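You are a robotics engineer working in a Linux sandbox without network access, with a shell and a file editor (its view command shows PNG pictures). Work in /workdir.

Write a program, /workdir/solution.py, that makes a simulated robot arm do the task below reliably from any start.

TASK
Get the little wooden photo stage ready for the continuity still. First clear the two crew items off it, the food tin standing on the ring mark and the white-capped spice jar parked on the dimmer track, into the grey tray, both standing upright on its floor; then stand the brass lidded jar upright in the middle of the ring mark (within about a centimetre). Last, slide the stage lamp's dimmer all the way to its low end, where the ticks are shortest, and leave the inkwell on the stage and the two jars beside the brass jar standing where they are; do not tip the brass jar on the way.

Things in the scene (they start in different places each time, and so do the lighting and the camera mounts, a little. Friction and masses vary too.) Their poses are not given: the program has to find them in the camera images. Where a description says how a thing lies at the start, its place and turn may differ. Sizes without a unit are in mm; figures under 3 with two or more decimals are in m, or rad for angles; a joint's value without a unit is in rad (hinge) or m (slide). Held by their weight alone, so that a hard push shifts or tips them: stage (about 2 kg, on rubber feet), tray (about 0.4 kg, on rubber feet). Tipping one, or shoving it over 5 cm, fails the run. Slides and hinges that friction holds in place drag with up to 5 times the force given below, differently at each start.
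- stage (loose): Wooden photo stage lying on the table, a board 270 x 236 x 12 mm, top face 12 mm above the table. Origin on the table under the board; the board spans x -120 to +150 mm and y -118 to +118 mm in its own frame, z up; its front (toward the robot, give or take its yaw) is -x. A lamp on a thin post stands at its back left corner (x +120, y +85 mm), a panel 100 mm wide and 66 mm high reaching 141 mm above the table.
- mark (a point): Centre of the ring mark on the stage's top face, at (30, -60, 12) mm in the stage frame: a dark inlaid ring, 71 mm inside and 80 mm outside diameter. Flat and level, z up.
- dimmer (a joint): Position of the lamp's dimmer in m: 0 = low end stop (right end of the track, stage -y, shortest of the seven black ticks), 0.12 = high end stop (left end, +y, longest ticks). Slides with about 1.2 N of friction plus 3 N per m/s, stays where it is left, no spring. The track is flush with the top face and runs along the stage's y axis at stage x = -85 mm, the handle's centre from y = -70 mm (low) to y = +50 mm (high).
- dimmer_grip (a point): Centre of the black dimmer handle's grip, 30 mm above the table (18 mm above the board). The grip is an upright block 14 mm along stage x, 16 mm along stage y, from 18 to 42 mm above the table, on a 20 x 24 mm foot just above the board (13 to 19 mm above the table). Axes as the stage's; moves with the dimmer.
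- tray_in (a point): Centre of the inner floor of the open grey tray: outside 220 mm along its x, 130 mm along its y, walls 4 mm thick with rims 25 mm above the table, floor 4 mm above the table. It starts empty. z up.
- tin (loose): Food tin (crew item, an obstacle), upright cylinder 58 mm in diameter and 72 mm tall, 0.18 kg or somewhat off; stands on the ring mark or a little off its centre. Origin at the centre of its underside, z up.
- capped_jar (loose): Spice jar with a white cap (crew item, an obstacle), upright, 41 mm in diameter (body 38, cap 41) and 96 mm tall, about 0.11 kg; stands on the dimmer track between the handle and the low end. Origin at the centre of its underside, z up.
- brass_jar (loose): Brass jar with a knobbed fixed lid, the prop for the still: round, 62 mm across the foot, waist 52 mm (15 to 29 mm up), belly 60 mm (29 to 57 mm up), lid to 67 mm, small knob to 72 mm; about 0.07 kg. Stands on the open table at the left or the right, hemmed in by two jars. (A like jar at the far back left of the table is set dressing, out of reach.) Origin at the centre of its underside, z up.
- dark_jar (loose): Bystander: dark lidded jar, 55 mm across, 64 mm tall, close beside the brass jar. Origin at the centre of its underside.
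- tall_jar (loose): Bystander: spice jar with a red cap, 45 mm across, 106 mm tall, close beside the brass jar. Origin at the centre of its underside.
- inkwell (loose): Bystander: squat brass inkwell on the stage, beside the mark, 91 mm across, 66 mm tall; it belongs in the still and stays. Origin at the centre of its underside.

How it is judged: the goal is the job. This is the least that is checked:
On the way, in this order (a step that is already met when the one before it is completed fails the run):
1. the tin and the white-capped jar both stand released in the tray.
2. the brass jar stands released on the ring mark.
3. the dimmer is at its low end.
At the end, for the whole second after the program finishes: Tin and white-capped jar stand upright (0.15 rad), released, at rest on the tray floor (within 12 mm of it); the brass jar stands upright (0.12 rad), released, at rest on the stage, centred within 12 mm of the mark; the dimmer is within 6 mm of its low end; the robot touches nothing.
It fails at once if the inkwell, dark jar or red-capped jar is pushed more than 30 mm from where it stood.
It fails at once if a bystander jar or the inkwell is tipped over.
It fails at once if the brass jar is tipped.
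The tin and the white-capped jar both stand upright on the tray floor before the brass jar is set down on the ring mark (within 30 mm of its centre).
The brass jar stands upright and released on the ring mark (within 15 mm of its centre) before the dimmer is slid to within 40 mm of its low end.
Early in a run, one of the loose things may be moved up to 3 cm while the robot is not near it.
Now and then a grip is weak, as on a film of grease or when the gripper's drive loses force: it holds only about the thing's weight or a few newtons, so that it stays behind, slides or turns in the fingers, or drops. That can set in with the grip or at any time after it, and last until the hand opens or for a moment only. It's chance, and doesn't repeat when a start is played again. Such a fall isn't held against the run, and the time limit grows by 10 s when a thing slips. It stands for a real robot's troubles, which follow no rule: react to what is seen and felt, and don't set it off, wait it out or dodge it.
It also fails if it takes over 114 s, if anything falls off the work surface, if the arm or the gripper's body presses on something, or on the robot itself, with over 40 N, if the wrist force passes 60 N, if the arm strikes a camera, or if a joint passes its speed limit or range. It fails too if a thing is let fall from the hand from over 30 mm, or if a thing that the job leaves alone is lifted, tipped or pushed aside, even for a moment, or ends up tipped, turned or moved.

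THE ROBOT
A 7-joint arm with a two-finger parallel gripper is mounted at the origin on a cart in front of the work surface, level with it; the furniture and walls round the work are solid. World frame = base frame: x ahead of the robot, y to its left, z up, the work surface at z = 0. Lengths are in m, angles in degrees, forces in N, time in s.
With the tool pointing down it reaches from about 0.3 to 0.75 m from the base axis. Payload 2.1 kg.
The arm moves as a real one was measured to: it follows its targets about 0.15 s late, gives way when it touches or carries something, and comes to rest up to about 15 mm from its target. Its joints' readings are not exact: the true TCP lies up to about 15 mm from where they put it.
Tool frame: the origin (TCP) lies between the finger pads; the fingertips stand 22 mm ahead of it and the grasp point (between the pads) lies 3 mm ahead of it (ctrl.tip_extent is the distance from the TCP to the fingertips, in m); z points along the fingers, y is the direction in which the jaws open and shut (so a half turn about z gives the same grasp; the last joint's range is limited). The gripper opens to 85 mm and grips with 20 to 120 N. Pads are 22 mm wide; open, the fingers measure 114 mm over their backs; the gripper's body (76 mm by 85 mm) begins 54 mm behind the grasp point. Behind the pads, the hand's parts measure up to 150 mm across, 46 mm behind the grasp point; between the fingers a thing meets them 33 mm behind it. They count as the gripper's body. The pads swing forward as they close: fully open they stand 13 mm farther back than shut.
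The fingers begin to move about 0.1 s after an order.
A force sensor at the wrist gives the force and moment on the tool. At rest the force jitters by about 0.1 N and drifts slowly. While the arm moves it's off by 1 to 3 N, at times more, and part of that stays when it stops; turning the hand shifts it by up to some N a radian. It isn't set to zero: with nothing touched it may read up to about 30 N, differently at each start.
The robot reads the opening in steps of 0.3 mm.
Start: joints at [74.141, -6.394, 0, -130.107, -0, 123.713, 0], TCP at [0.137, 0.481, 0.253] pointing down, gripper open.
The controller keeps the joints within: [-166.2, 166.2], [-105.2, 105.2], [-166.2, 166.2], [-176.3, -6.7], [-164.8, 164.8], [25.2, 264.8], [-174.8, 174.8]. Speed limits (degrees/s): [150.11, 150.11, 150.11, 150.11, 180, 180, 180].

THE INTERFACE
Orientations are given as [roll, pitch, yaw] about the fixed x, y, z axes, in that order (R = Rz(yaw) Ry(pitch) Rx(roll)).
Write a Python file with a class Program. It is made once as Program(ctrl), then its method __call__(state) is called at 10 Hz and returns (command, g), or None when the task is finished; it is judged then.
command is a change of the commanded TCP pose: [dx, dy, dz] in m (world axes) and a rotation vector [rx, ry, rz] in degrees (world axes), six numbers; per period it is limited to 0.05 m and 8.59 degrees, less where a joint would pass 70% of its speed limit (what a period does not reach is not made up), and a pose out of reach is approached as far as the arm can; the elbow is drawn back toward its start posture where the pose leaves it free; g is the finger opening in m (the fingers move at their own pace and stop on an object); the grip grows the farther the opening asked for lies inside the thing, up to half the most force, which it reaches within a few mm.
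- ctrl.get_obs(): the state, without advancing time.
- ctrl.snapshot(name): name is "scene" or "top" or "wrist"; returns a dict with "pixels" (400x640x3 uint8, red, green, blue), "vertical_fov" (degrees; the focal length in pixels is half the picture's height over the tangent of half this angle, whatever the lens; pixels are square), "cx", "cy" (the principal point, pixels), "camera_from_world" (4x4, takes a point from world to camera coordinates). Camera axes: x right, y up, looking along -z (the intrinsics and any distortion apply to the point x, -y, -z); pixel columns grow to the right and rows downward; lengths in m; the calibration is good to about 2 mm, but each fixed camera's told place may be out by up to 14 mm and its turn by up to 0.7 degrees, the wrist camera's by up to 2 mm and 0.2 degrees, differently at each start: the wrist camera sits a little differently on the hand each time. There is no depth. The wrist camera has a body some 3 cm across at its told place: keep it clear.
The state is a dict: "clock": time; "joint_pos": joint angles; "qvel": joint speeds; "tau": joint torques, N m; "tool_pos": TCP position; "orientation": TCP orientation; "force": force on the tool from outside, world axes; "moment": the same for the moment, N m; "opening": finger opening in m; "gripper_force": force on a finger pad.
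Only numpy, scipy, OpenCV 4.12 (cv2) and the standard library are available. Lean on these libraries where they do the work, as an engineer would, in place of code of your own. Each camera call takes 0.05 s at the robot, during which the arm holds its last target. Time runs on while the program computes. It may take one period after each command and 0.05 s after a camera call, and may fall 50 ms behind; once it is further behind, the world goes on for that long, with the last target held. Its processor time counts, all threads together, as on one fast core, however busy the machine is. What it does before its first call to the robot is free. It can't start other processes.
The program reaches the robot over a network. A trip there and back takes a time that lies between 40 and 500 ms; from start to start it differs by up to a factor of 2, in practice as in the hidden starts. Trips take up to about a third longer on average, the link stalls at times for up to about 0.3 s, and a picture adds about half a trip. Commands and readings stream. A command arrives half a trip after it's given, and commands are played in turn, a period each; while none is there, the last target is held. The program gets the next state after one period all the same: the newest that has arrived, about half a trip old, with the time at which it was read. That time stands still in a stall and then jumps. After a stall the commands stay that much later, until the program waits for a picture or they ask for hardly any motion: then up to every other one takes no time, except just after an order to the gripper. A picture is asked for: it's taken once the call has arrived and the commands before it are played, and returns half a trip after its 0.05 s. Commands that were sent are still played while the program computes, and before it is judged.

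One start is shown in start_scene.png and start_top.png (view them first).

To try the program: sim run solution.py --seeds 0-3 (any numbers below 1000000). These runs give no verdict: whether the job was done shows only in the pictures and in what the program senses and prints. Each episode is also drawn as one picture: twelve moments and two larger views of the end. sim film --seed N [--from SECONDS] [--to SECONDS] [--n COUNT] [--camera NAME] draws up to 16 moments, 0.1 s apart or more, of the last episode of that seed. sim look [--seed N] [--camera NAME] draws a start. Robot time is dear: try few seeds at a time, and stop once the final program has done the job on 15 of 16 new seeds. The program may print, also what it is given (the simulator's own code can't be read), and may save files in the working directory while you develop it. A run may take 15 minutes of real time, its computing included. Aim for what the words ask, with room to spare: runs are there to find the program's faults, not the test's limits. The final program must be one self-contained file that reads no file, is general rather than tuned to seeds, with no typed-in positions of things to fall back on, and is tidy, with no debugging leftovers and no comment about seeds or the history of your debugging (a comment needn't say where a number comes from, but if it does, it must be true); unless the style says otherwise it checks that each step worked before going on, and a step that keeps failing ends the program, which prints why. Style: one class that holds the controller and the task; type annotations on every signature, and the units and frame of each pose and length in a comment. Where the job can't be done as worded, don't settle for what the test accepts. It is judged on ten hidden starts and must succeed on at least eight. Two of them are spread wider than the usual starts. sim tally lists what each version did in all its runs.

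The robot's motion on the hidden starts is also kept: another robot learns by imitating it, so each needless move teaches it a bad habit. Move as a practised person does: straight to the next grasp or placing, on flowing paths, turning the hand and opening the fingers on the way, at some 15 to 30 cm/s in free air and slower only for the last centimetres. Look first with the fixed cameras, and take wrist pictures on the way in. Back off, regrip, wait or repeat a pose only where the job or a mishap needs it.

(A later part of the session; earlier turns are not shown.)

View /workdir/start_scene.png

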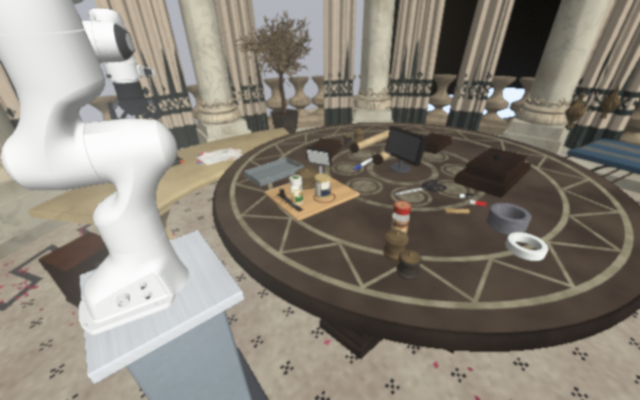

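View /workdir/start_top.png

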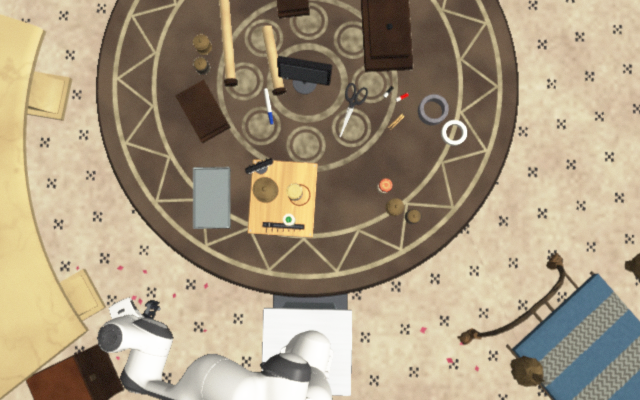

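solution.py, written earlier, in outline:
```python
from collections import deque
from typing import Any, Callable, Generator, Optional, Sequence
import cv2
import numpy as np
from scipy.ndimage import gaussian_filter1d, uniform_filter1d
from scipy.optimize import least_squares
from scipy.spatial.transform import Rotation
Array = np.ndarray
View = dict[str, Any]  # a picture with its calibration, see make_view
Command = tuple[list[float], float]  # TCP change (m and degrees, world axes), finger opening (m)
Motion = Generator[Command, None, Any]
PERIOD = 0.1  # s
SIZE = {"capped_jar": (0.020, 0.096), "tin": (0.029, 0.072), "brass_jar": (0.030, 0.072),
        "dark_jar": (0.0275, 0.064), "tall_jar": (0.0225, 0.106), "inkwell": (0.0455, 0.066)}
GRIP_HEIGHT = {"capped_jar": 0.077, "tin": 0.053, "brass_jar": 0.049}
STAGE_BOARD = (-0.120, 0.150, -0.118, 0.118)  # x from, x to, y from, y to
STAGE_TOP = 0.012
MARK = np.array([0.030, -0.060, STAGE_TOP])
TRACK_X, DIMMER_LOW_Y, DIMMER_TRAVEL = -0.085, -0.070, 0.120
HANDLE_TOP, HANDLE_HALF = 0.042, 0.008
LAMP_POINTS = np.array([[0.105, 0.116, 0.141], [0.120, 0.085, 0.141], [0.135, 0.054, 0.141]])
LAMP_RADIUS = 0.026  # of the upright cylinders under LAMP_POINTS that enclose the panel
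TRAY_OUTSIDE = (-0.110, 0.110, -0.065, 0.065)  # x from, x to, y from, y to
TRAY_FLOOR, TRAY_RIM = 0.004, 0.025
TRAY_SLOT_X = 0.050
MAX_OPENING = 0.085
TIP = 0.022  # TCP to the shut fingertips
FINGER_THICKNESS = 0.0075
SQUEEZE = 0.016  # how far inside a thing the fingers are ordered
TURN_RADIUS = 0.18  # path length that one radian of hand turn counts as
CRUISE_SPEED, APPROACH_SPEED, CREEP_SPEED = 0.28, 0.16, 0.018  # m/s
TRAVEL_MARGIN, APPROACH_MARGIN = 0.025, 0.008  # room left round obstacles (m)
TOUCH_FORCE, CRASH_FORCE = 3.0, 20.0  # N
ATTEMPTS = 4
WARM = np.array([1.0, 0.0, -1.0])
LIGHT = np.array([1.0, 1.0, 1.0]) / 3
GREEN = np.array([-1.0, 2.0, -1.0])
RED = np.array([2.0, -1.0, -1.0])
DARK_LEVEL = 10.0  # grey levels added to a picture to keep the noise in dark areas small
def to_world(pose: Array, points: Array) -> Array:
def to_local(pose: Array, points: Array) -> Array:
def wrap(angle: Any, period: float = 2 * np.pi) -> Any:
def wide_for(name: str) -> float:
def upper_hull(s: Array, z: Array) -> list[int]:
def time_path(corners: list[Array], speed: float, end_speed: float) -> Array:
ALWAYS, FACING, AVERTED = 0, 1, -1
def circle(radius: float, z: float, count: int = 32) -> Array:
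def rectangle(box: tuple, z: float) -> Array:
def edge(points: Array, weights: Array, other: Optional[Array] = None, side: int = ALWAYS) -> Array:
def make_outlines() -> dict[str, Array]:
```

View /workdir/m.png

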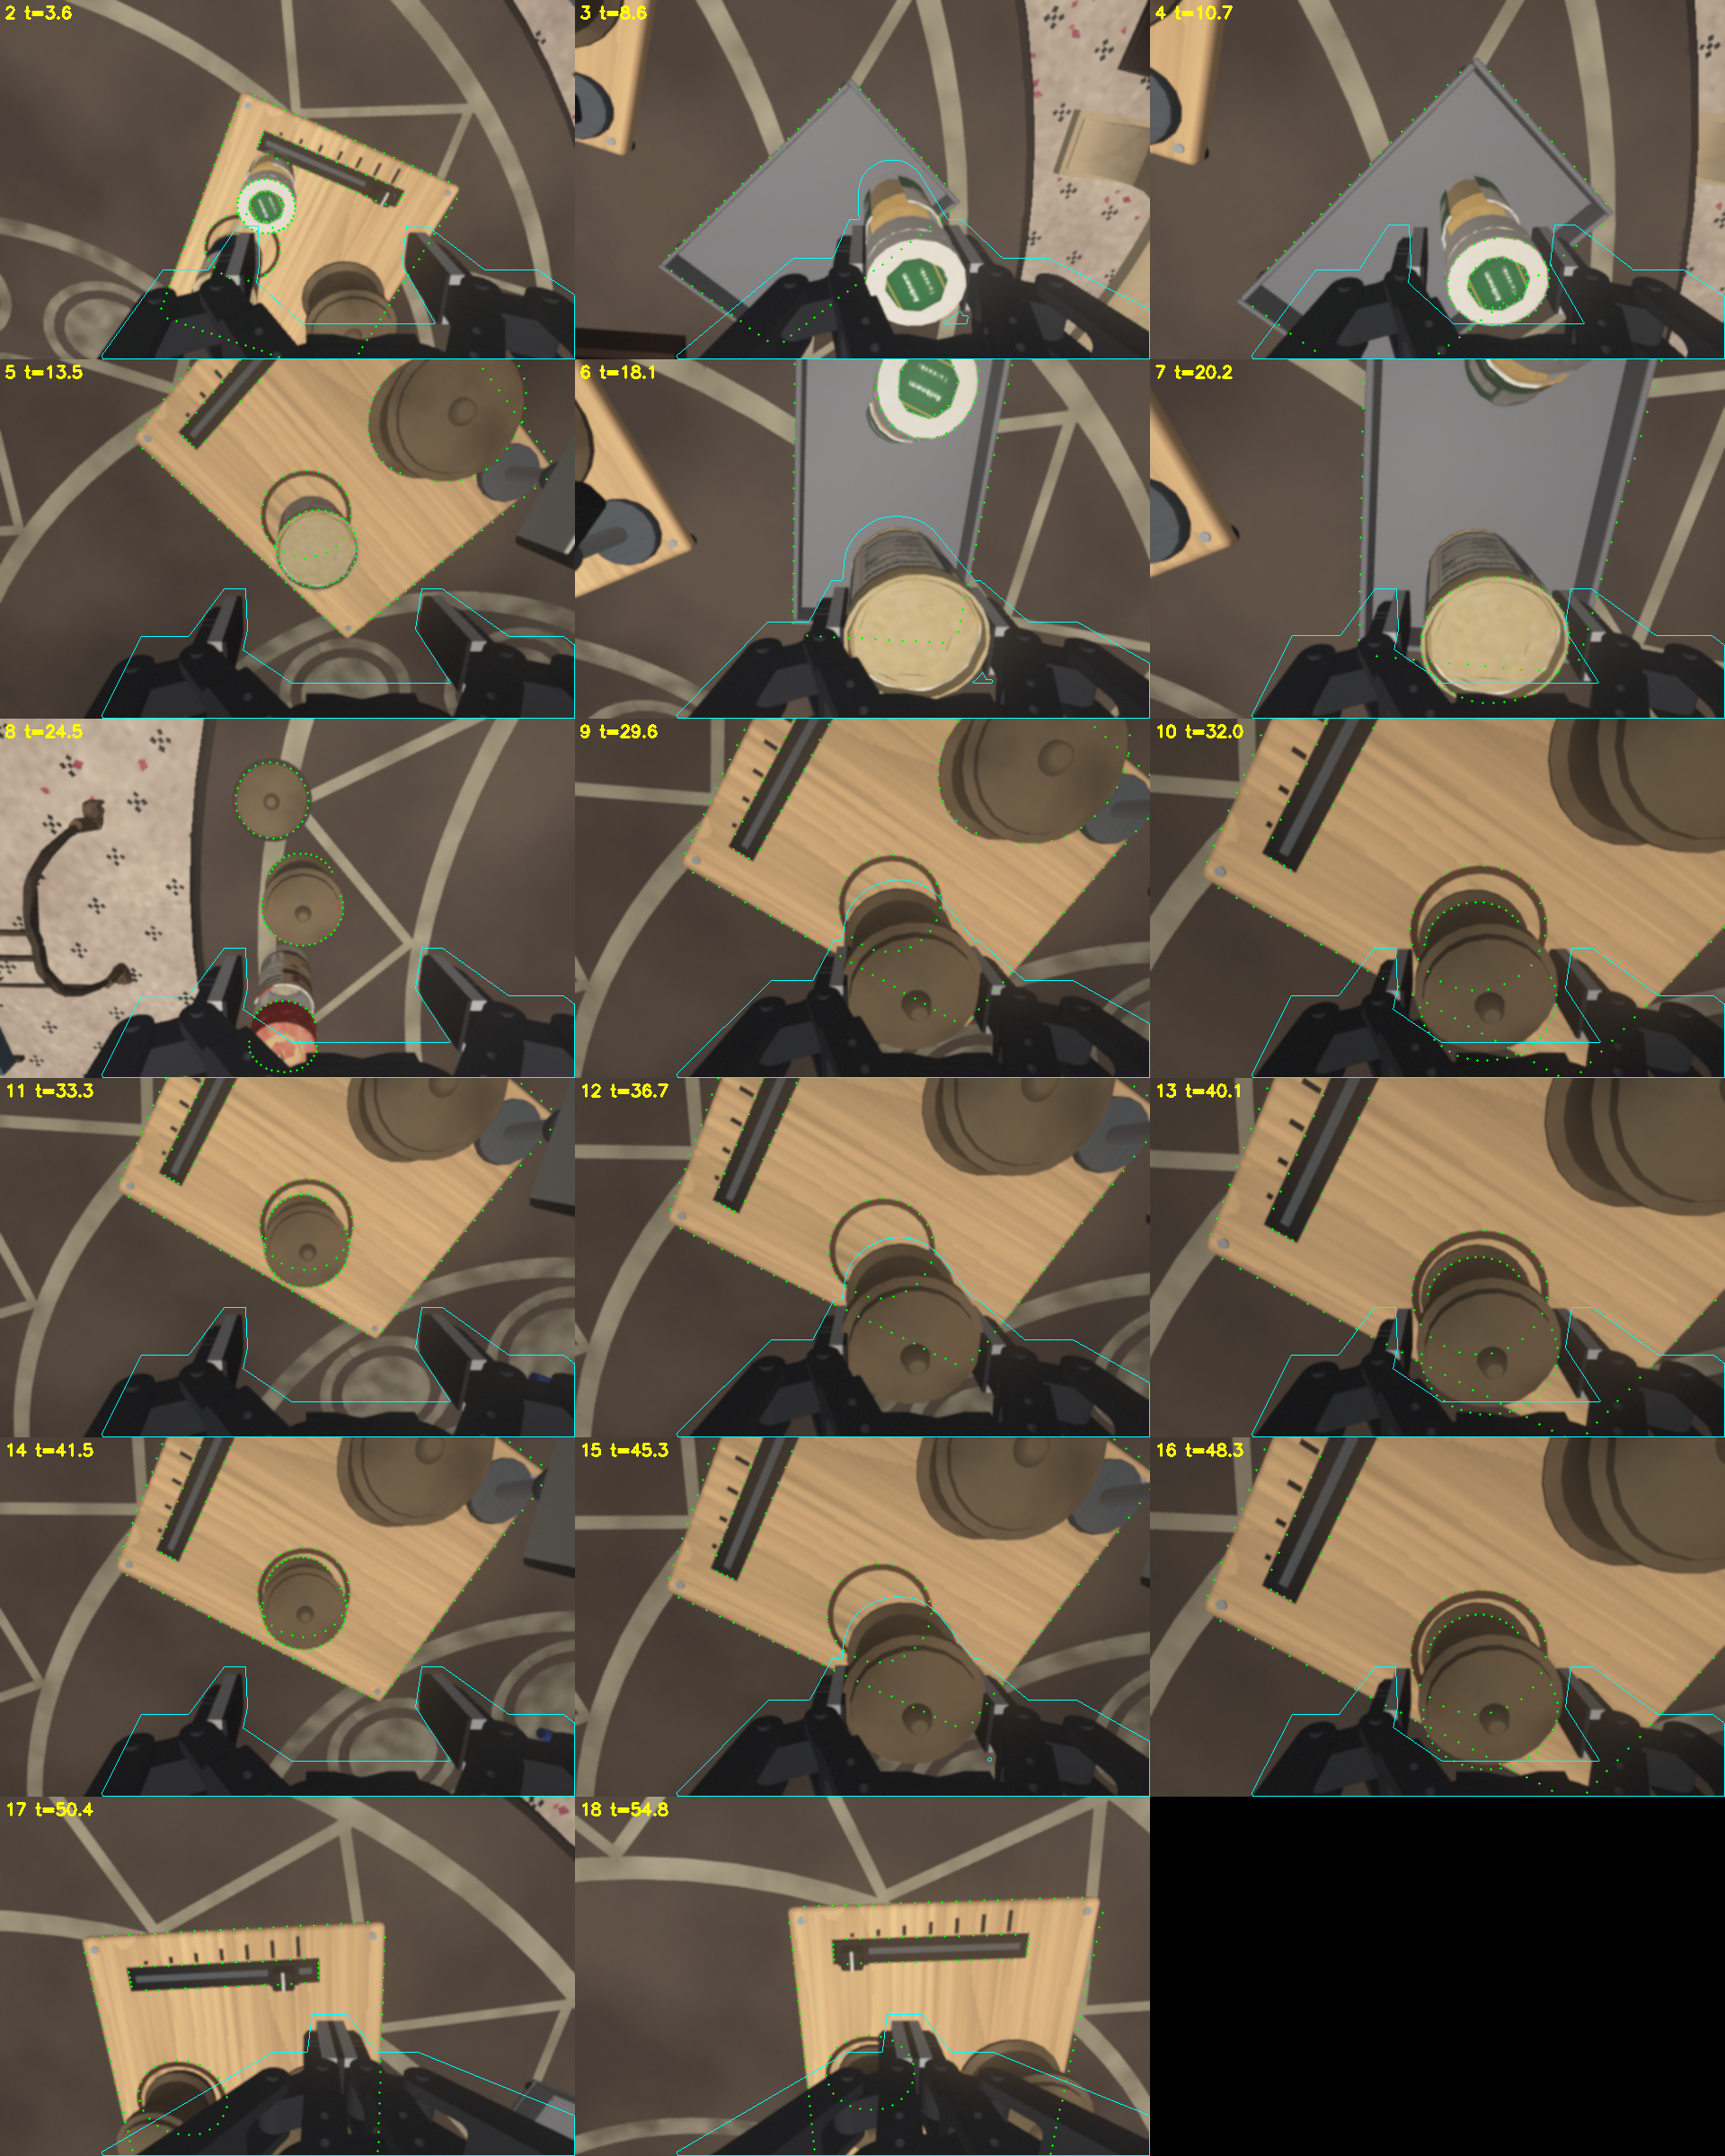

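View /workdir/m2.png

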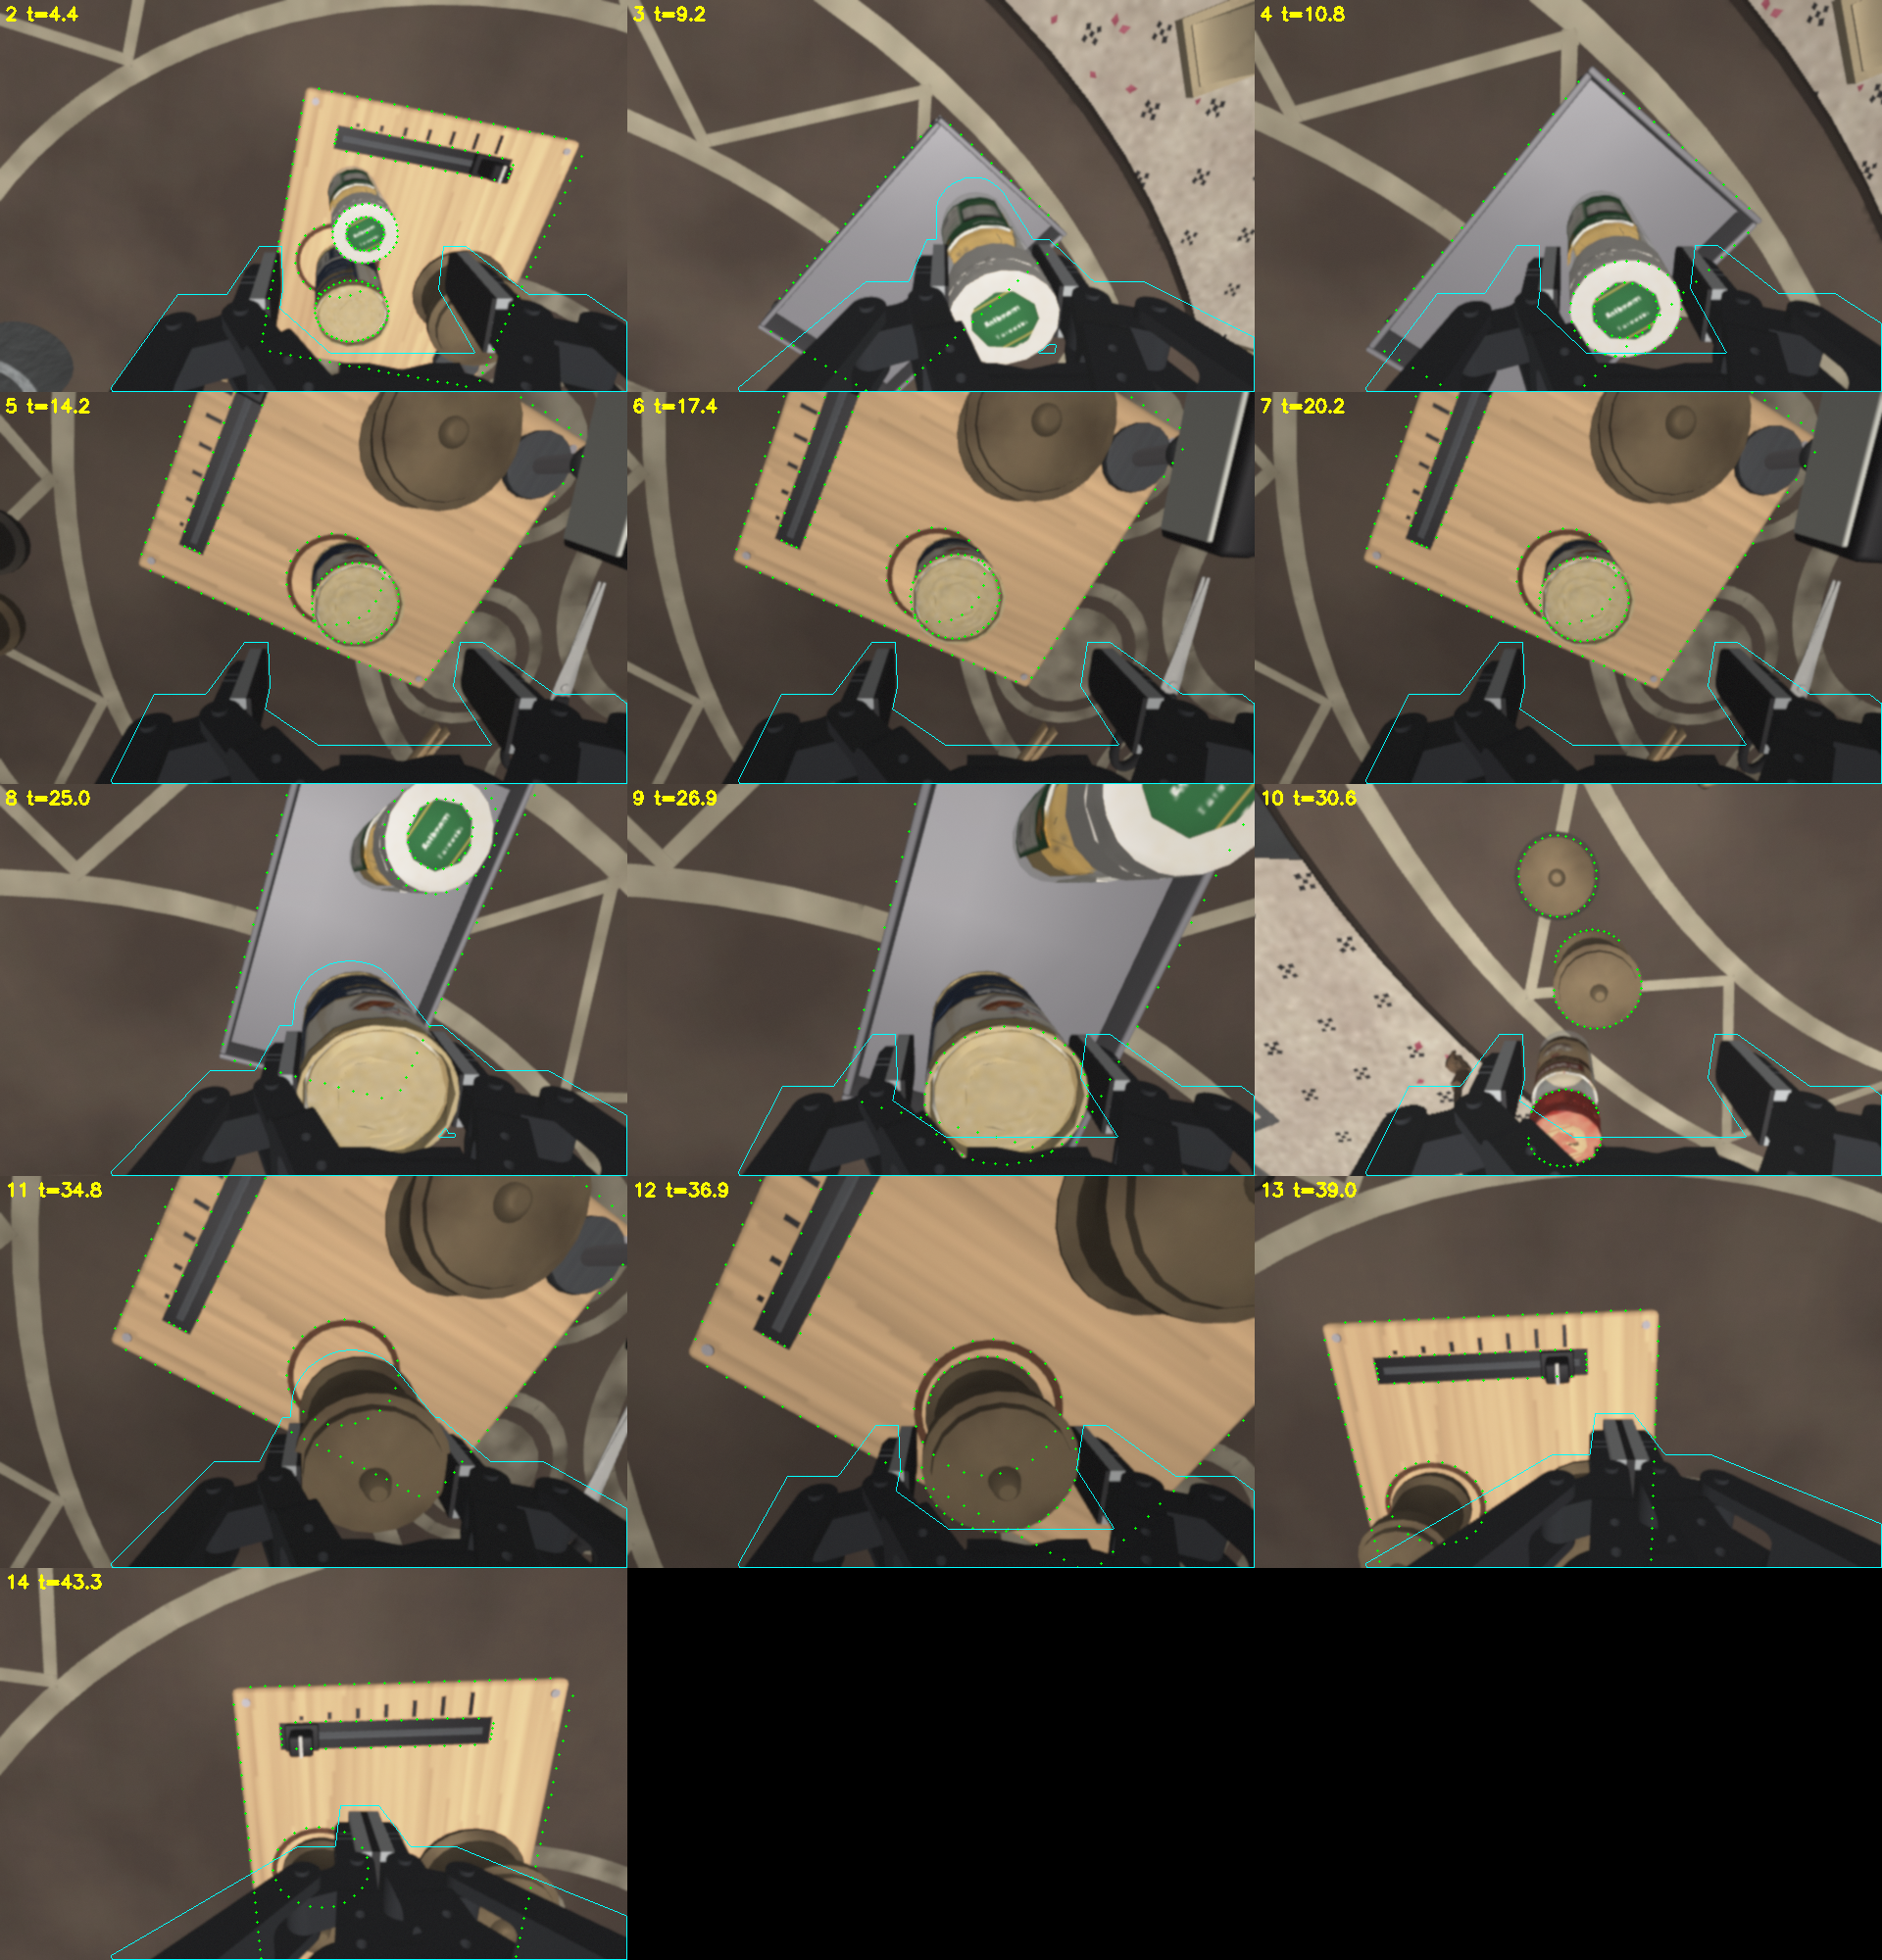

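```bash
cd /workdir; sim tally; python3 show.py 3 36.5 45; cat > t4.py <<'E'
import pickle,cv2,numpy as np
import solution as S
o=[]
for run,ids in((3,(13,14)),(5,(17,18))):
    L=pickle.load(open(f'data/run{run}.pkl','rb'));a=[]
    for i in ids:
        n,d,st,poses,*_=L['shots'][i];v=S.make_view(d);print(st['joint_pos'].round(1),st['orientation'].round(1))
        g=S.level_grid(L['shots'][ids[0]][3]['stage'][:3]*[1,1,0]+[-.13,0,.002],.2,.25,.0008)
        a.append(S.sample(v,'colour',g).mean(2))
    o.append(np.dstack([a[0],a[1],a[1]]))
cv2.imwrite('m.png',np.clip(np.hstack(o)*1.3,0,255).astype(np.uint8))
E
python3 t4.py
```

View /workdir/m.png

```text
version 1, probe.py: 1 runs, on seeds 0; peak wrist force 1 N, highest fall 0 mm, largest shift of a thing to be left alone 0 mm
version 2, dev.py: 1 runs, on seeds 1; peak wrist force 7 N, highest fall 0 mm, largest shift of a thing to be left alone 0 mm
version 3, dev.py: 2 runs, on seeds 1-2; peak wrist force 12 N, highest fall 0 mm, largest shift of a thing to be left alone 0 mm
version 4, dev.py: 3 runs, on seeds 1,3,5; peak wrist force 13 N, highest fall 0 mm, largest shift of a thing to be left alone 11 mm
The program as it stands hasn't run.
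36.57 [ 668.7 -151.2   64. ] -53 [-0.3 -0.8 -2. ] trim [ 6.  -1.4  0. ] F [ 1.1 -0.1  5. ] 85 53.9 63 dim_lamp/look_at_dimmer/travel/follow 0.07
36.95 [ 668.7 -151.2   70.7] -53 [ 0.8 -1.7 -8.3] trim [ 6.  -1.4  0. ] F [ 2.2 -0.7  0.2] 85 85.1 0 dim_lamp/look_at_dimmer/travel/follow 
36.95 [ 668.7 -151.2   85.4] -53 [  0.8  -1.7 -23.1] trim [ 6.  -1.4  0. ] F [ 2.2 -0.7  0.2] 85 85.1 0 dim_lamp/look_at_dimmer/travel/follow 
37.15 [ 668.2 -150.5  106.4] -53 [  1.5  -2.3 -44. ] trim [ 6.  -1.4  0. ] F [ 2.2 -0.7  0.2] 85 85.1 0 dim_lamp/look_at_dimmer/travel/follow 
37.27 [ 663.8 -145.6  123.6] -50 [  6.4  -7.4 -60.6] trim [ 6.  -1.4  0. ] F [ 2.3 -0.7  0.3] 85 85.1 0 dim_lamp/look_at_dimmer/travel/follow 
37.38 [ 655.1 -135.9  132.7] -46 [ 16.1 -17.4 -68.8] trim [ 6.  -1.4  0. ] F [ 2.1 -0.7  0.2] 85 85.1 0 dim_lamp/look_at_dimmer/travel/follow 
37.47 [ 642.7 -121.9  133.7] -40 [ 31.6 -31.9 -66.4] trim [ 6.  -1.4  0. ] F [ 3.1 -1.2 -0.6] 0 85.1 0 dim_lamp/look_at_dimmer/travel/follow 
37.57 [ 629.8 -107.5  133.7] -33 [ 50.3 -47.6 -55.4] trim [ 6.  -1.4  0. ] F [ 1.9 -0.9 -1.3] 0 85.1 0 dim_lamp/look_at_dimmer/travel/follow 
37.63 [617.  -93.  133.4] -27 [ 65.8 -62.4 -43.1] trim [ 6.  -1.4  0. ] F [ 3.4 -1.5 -0.5] 0 85.1 0 dim_lamp/look_at_dimmer/travel/follow 
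37.77 [604.1 -78.6 133.1] -21 [ 78.  -73.6 -13.9] trim [ 6.  -1.4  0. ] F [ 3.4 -1.6  2. ] 0 85.1 0 dim_lamp/look_at_dimmer/travel/follow 
37.88 [591.2 -64.1 132.7] -14 [ 84.1 -77.2   0.8] trim [ 6.  -1.4  0. ] F [ 2.4 -2.3  2. ] 0 78.3 0 dim_lamp/look_at_dimmer/travel/follow 
37.98 [578.6 -49.9 132.4] -8 [ 82.5 -74.5   1.4] trim [ 6.  -1.4  0. ] F [3.6 0.2 0.3] 0 64.7 0 dim_lamp/look_at_dimmer/travel/follow 
38.07 [567.5 -37.5 132. ] -2 [ 78.2 -70.5  -2.1] trim [ 6.  -1.4  0. ] F [ 4.1 -0.4  0.3] 0 51.2 0 dim_lamp/look_at_dimmer/travel/follow 
38.13 [559.6 -28.5 131.8] 2 [ 76.8 -68.5  -3.9] trim [ 6.  -1.4  0. ] F [ 2.5 -0.1 -1.1] 0 41.0 0 dim_lamp/look_at_dimmer/travel/follow 
38.27 [555.6 -24.1 131.7] 4 [ 63.2 -52.8  -4.9] trim [ 6.  -1.4  0. ] F [ 2.3 -0.7  0.9] 0 19.7 0 dim_lamp/look_at_dimmer/travel/follow 
38.38 [554.4 -22.7 131.6] 4 [ 49.9 -38.2  -4.3] trim [ 6.  -1.4  0. ] F [ 1.6  0.6 -0.3] 0 3.1 0 dim_lamp/look_at_dimmer/travel/follow 
38.48 [554.4 -22.7 131.6] 4 [ 36.4 -23.8  -4. ] trim [ 6.  -1.4  0. ] F [3.1 0.4 0.3] 0 0.0 0 dim_lamp/look_at_dimmer/travel/follow 
38.58 [554.2 -22.6 129.8] 4 [ 24.4 -11.5  -2. ] trim [ 6.  -1.4  0. ] F [ 3.  -0.3  0.6] 0 0.0 0 dim_lamp/push_dimmer/follow 0.03
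39.05 [553.3 -22.1 123.1] 4 [8.3 0.1 6.5] trim [ 6.  -1.4  0. ] F [ 2.5 -0.5  0.3] 0 0.0 0 dim_lamp/push_dimmer/follow 
39.14 [551.8 -21.1 110.2] 4 [ 9.9 -0.9 19.4] trim [ 6.  -1.4  0. ] F [ 2.6 -0.5  0.3] 0 0.0 0 dim_lamp/push_dimmer/follow 
39.24 [550.  -20.1  96.4] 4 [11.5 -2.  33.1] trim [ 6.  -1.4  0. ] F [ 2.7 -0.4  0.5] 0 0.0 0 dim_lamp/push_dimmer/follow 
39.35 [548.9 -19.4  87.3] 4 [11.8 -3.  40.9] trim [ 6.  -1.4  0. ] F [ 3.  -0.7  0.6] 0 0.0 0 dim_lamp/push_dimmer/follow 
39.43 [548.6 -19.2  84.5] 4 [10.2 -3.1 40.5] trim [ 6.  -1.4  0. ] F [ 3.  -1.6  1.4] 0 0.0 0 dim_lamp/push_dimmer/follow 
39.55 [548.6 -19.2  82.6] 4 [ 6.1 -1.8 31.3] trim [ 6.  -1.4  0. ] F [ 2.7 -0.2  0.9] 0 0.0 0 dim_lamp/push_dimmer/follow 
39.64 [548.6 -19.2  76.7] 4 [ 3.2 -0.3 24.3] trim [ 6.  -1.4  0. ] F [ 1.9  0.7 -0.4] 0 0.0 0 dim_lamp/push_dimmer/follow 
39.75 [548.6 -19.7  66.9] 4 [ 2.   1.2 20.6] trim [ 6.  -1.4  0. ] F [ 1.5 -0.2 -0.5] 0 0.0 0 dim_lamp/push_dimmer/follow 
39.84 [548.9 -24.   58.4] 4 [ 2.2  5.7 23.2] trim [ 6.  -1.4  0. ] F [ 1.9 -0.5 -1.1] 0 0.0 0 dim_lamp/push_dimmer/follow 
39.95 [549.6 -32.7  54.1] 4 [ 2.1 13.9 26.4] trim [ 6.  -1.4  0. ] F [ 2.1 -0.5  0.4] 0 0.0 0 dim_lamp/push_dimmer/follow 
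40.04 [550.5 -45.1  53.5] 4 [ 1.4 26.1 26.1] trim [ 6.  -1.4  0. ] F [ 2.2 -0.6  1.2] 0 0.0 0 dim_lamp/push_dimmer/follow 
40.13 [551.5 -58.1  53.5] 4 [ 0.1 38.7 21.4] trim [ 6.  -1.4  0. ] F [ 2.3 -0.9  0.8] 0 0.0 0 dim_lamp/push_dimmer/follow 
40.24 [552.4 -71.   53.5] 4 [-1.6 48.9 11. ] trim [ 6.  -1.4  0. ] F [ 2.1  1.4 -0.2] 0 0.0 0 dim_lamp/push_dimmer/follow 
40.34 [553.4 -84.   53.5] 4 [-2.7 54.6  2.2] trim [ 6.  -1.4  0. ] F [2.8 5.  0.2] 0 -0.0 3 dim_lamp/push_dimmer/follow 
40.44 [554.4 -97.   53.5] 4 [-3.  61.1  0.5] trim [ 6.  -1.4  0. ] F [-0.6  5.8  2.6] 0 -0.0 3 dim_lamp/push_dimmer/follow 
40.54 [ 555.3 -109.9   53.5] 4 [-3.9 65.6  0.8] trim [ 6.  -1.4  0. ] F [ 1.7  6.9 -1.4] 0 -0.0 3 dim_lamp/push_dimmer/follow 
40.64 [ 556.3 -122.6   53.5] 4 [-4.2 65.3  0.7] trim [ 6.  -1.4  0. ] F [ 0.6  6.5 -0. ] 0 -0.0 3 dim_lamp/push_dimmer/follow 
40.75 [ 557.1 -133.8   53.5] 4 [-4.2 60.   0.7] trim [ 6.  -1.4  0. ] F [0.9 5.6 0. ] 0 -0.0 3 dim_lamp/push_dimmer/follow 
40.85 [ 557.7 -142.5   53.5] 4 [-4.2 54.5  0.7] trim [ 6.  -1.4  0. ] F [0.  6.8 1.8] 0 -0.0 3 dim_lamp/push_dimmer/follow 
40.94 [ 558.1 -147.7   53.5] 4 [-4.  48.   0.8] trim [ 6.  -1.4  0. ] F [0.5 6.1 1.6] 0 -0.0 3 dim_lamp/push_dimmer/follow 
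41.04 [ 558.3 -150.2   53.5] 4 [-3.6 38.   0.8] trim [ 6.  -1.4  0. ] F [-1.9  5.6  1.4] 0 -0.0 3 dim_lamp/push_dimmer/follow 
41.10 [ 558.4 -150.9   53.5] 4 [-3.3 31.7  0.8] trim [ 6.  -1.4  0. ] F [-2.1  5.2  2.2] 0 -0.0 3 dim_lamp/push_dimmer/follow 
41.23 [ 558.5 -152.7   53.5] 4 [-2.8 19.3  0.8] trim [ 6.  -1.4  0. ] F [-1.5  4.8  3. ] 0 -0.0 3 dim_lamp/push_dimmer 
41.34 [ 558.6 -154.5   53.5] 4 [-2.5 13.6  0.8] trim [ 6.  -1.4  0. ] F [-2.3  4.   3.2] 0 -0.0 3 dim_lamp/push_dimmer 
41.42 [ 558.8 -156.2   53.5] 4 [-2.3 13.8  0.9] trim [ 6.  -1.4  0. ] F [-3.   5.6  3.1] 0 -0.0 4 dim_lamp/push_dimmer 
41.54 [ 558.9 -158.    53.5] 4 [-2.4 15.6  0.9] trim [ 6.  -1.4  0. ] F [-2.8  6.2  2.7] 0 -0.0 3 dim_lamp/push_dimmer 
41.65 [ 559.  -159.8   53.5] 4 [-2.6 17.2  0.9] trim [ 6.  -1.4  0. ] F [-2.8  7.5  2.9] 0 -0.0 4 dim_lamp/push_dimmer 
41.74 [ 559.2 -161.6   53.5] 4 [-2.7 18.9  0.9] trim [ 6.  -1.4  0. ] F [-3.2  8.1  3.2] 0 -0.0 4 dim_lamp/push_dimmer 
41.84 [ 559.3 -163.4   53.5] 4 [-2.7 20.2  1. ] trim [ 6.  -1.4  0. ] F [-2.1  7.6  2.1] 0 -0.0 4 dim_lamp/push_dimmer 
41.94 [ 559.4 -165.2   53.5] 4 [-1.8 20.   1. ] trim [ 6.  -1.4  0. ] F [-1.5  8.1  2.8] 0 -0.0 4 dim_lamp/push_dimmer 
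42.05 [ 559.6 -167.    53.5] 4 [-0.8 19.5  1. ] trim [ 6.  -1.4  0. ] F [-1.3  7.8  2.6] 0 -0.0 4 dim_lamp/push_dimmer 
42.14 [ 559.6 -167.    53.5] 4 [-0.  17.8  1. ] trim [ 6.  -1.4  0. ] F [-0.8  8.2  2.4] 0 -0.0 4 dim_lamp/push_dimmer 
42.24 [ 559.6 -167.    55.4] 4 [ 0.6 16.4 -0.9] trim [ 6.  -1.4  0. ] F [-0.7  8.5  2.2] 0 -0.0 4 dim_lamp/look_at_dimmer/travel/follow 
42.34 [ 559.6 -167.    62.1] 4 [ 1.1 15.  -7.6] trim [ 6.  -1.4  0. ] F [-0.5  8.7  2.1] 0 -0.0 5 dim_lamp/look_at_dimmer/travel/follow 
42.42 [ 559.9 -166.    76.5] 4 [  1.3  12.7 -22. ] trim [ 6.  -1.4  0. ] F [-0.   8.9  2.4] 0 -0.0 5 dim_lamp/look_at_dimmer/travel/follow 
42.54 [ 561.5 -160.8   95.8] 4 [  0.3   6.1 -41.3] trim [ 6.  -1.4  0. ] F [-0.4  8.3  2.6] 0 -0.0 5 dim_lamp/look_at_dimmer/travel/follow 
42.65 [ 563.9 -152.9  114.6] 4 [ -2.   -2.2 -59.9] trim [ 6.  -1.4  0. ] F [ 0.1  7.7 -0.6] 0 -0.0 4 dim_lamp/look_at_dimmer/travel/follow 
42.73 [ 566.3 -145.2  126.9] 4 [ -4.  -10.8 -71.7] trim [ 6.  -1.4  0. ] F [ 1.4  5.1 -4.8] 0 -0.0 3 dim_lamp/look_at_dimmer/travel/follow 
42.83 [ 567.4 -141.6  132.4] 4 [ -2.6 -17.1 -73.6] trim [ 6.  -1.4  0. ] F [ 0.1  3.9 -3.9] 0 -0.0 2 dim_lamp/look_at_dimmer/travel/follow 
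42.95 [ 567.6 -140.9  133.5] 4 [  6.1 -21.8 -56.6] trim [ 6.  -1.4  0. ] F [ 3.   0.4 -1.8] 0 0.0 0 dim_lamp/look_at_dimmer/travel/follow 
43.04 [ 567.6 -140.9  133.5] 4 [ 11.2 -21.6 -34.5] trim [ 6.  -1.4  0. ] F [ 1.8 -1.8 -0.4] 0 0.0 0  
[ -13.5   15.    11.3 -122.9   -3.3  136.2   -3.1] [-179.3    1.2    2.9]
[ -15.5   18.     1.8 -117.4   -1.1  136.6  -18.6] [179.4  -1.    5.6]
[  11.9   -3.2    8.4 -147.5   -0.3  142.9    2.4] [179.3   1.4  18.1]
[ 5.000e+00 -1.200e+00  1.000e-01 -1.449e+02 -2.000e-01  1.448e+02
 -1.490e+01] [179.6  -1.   20.2]
```

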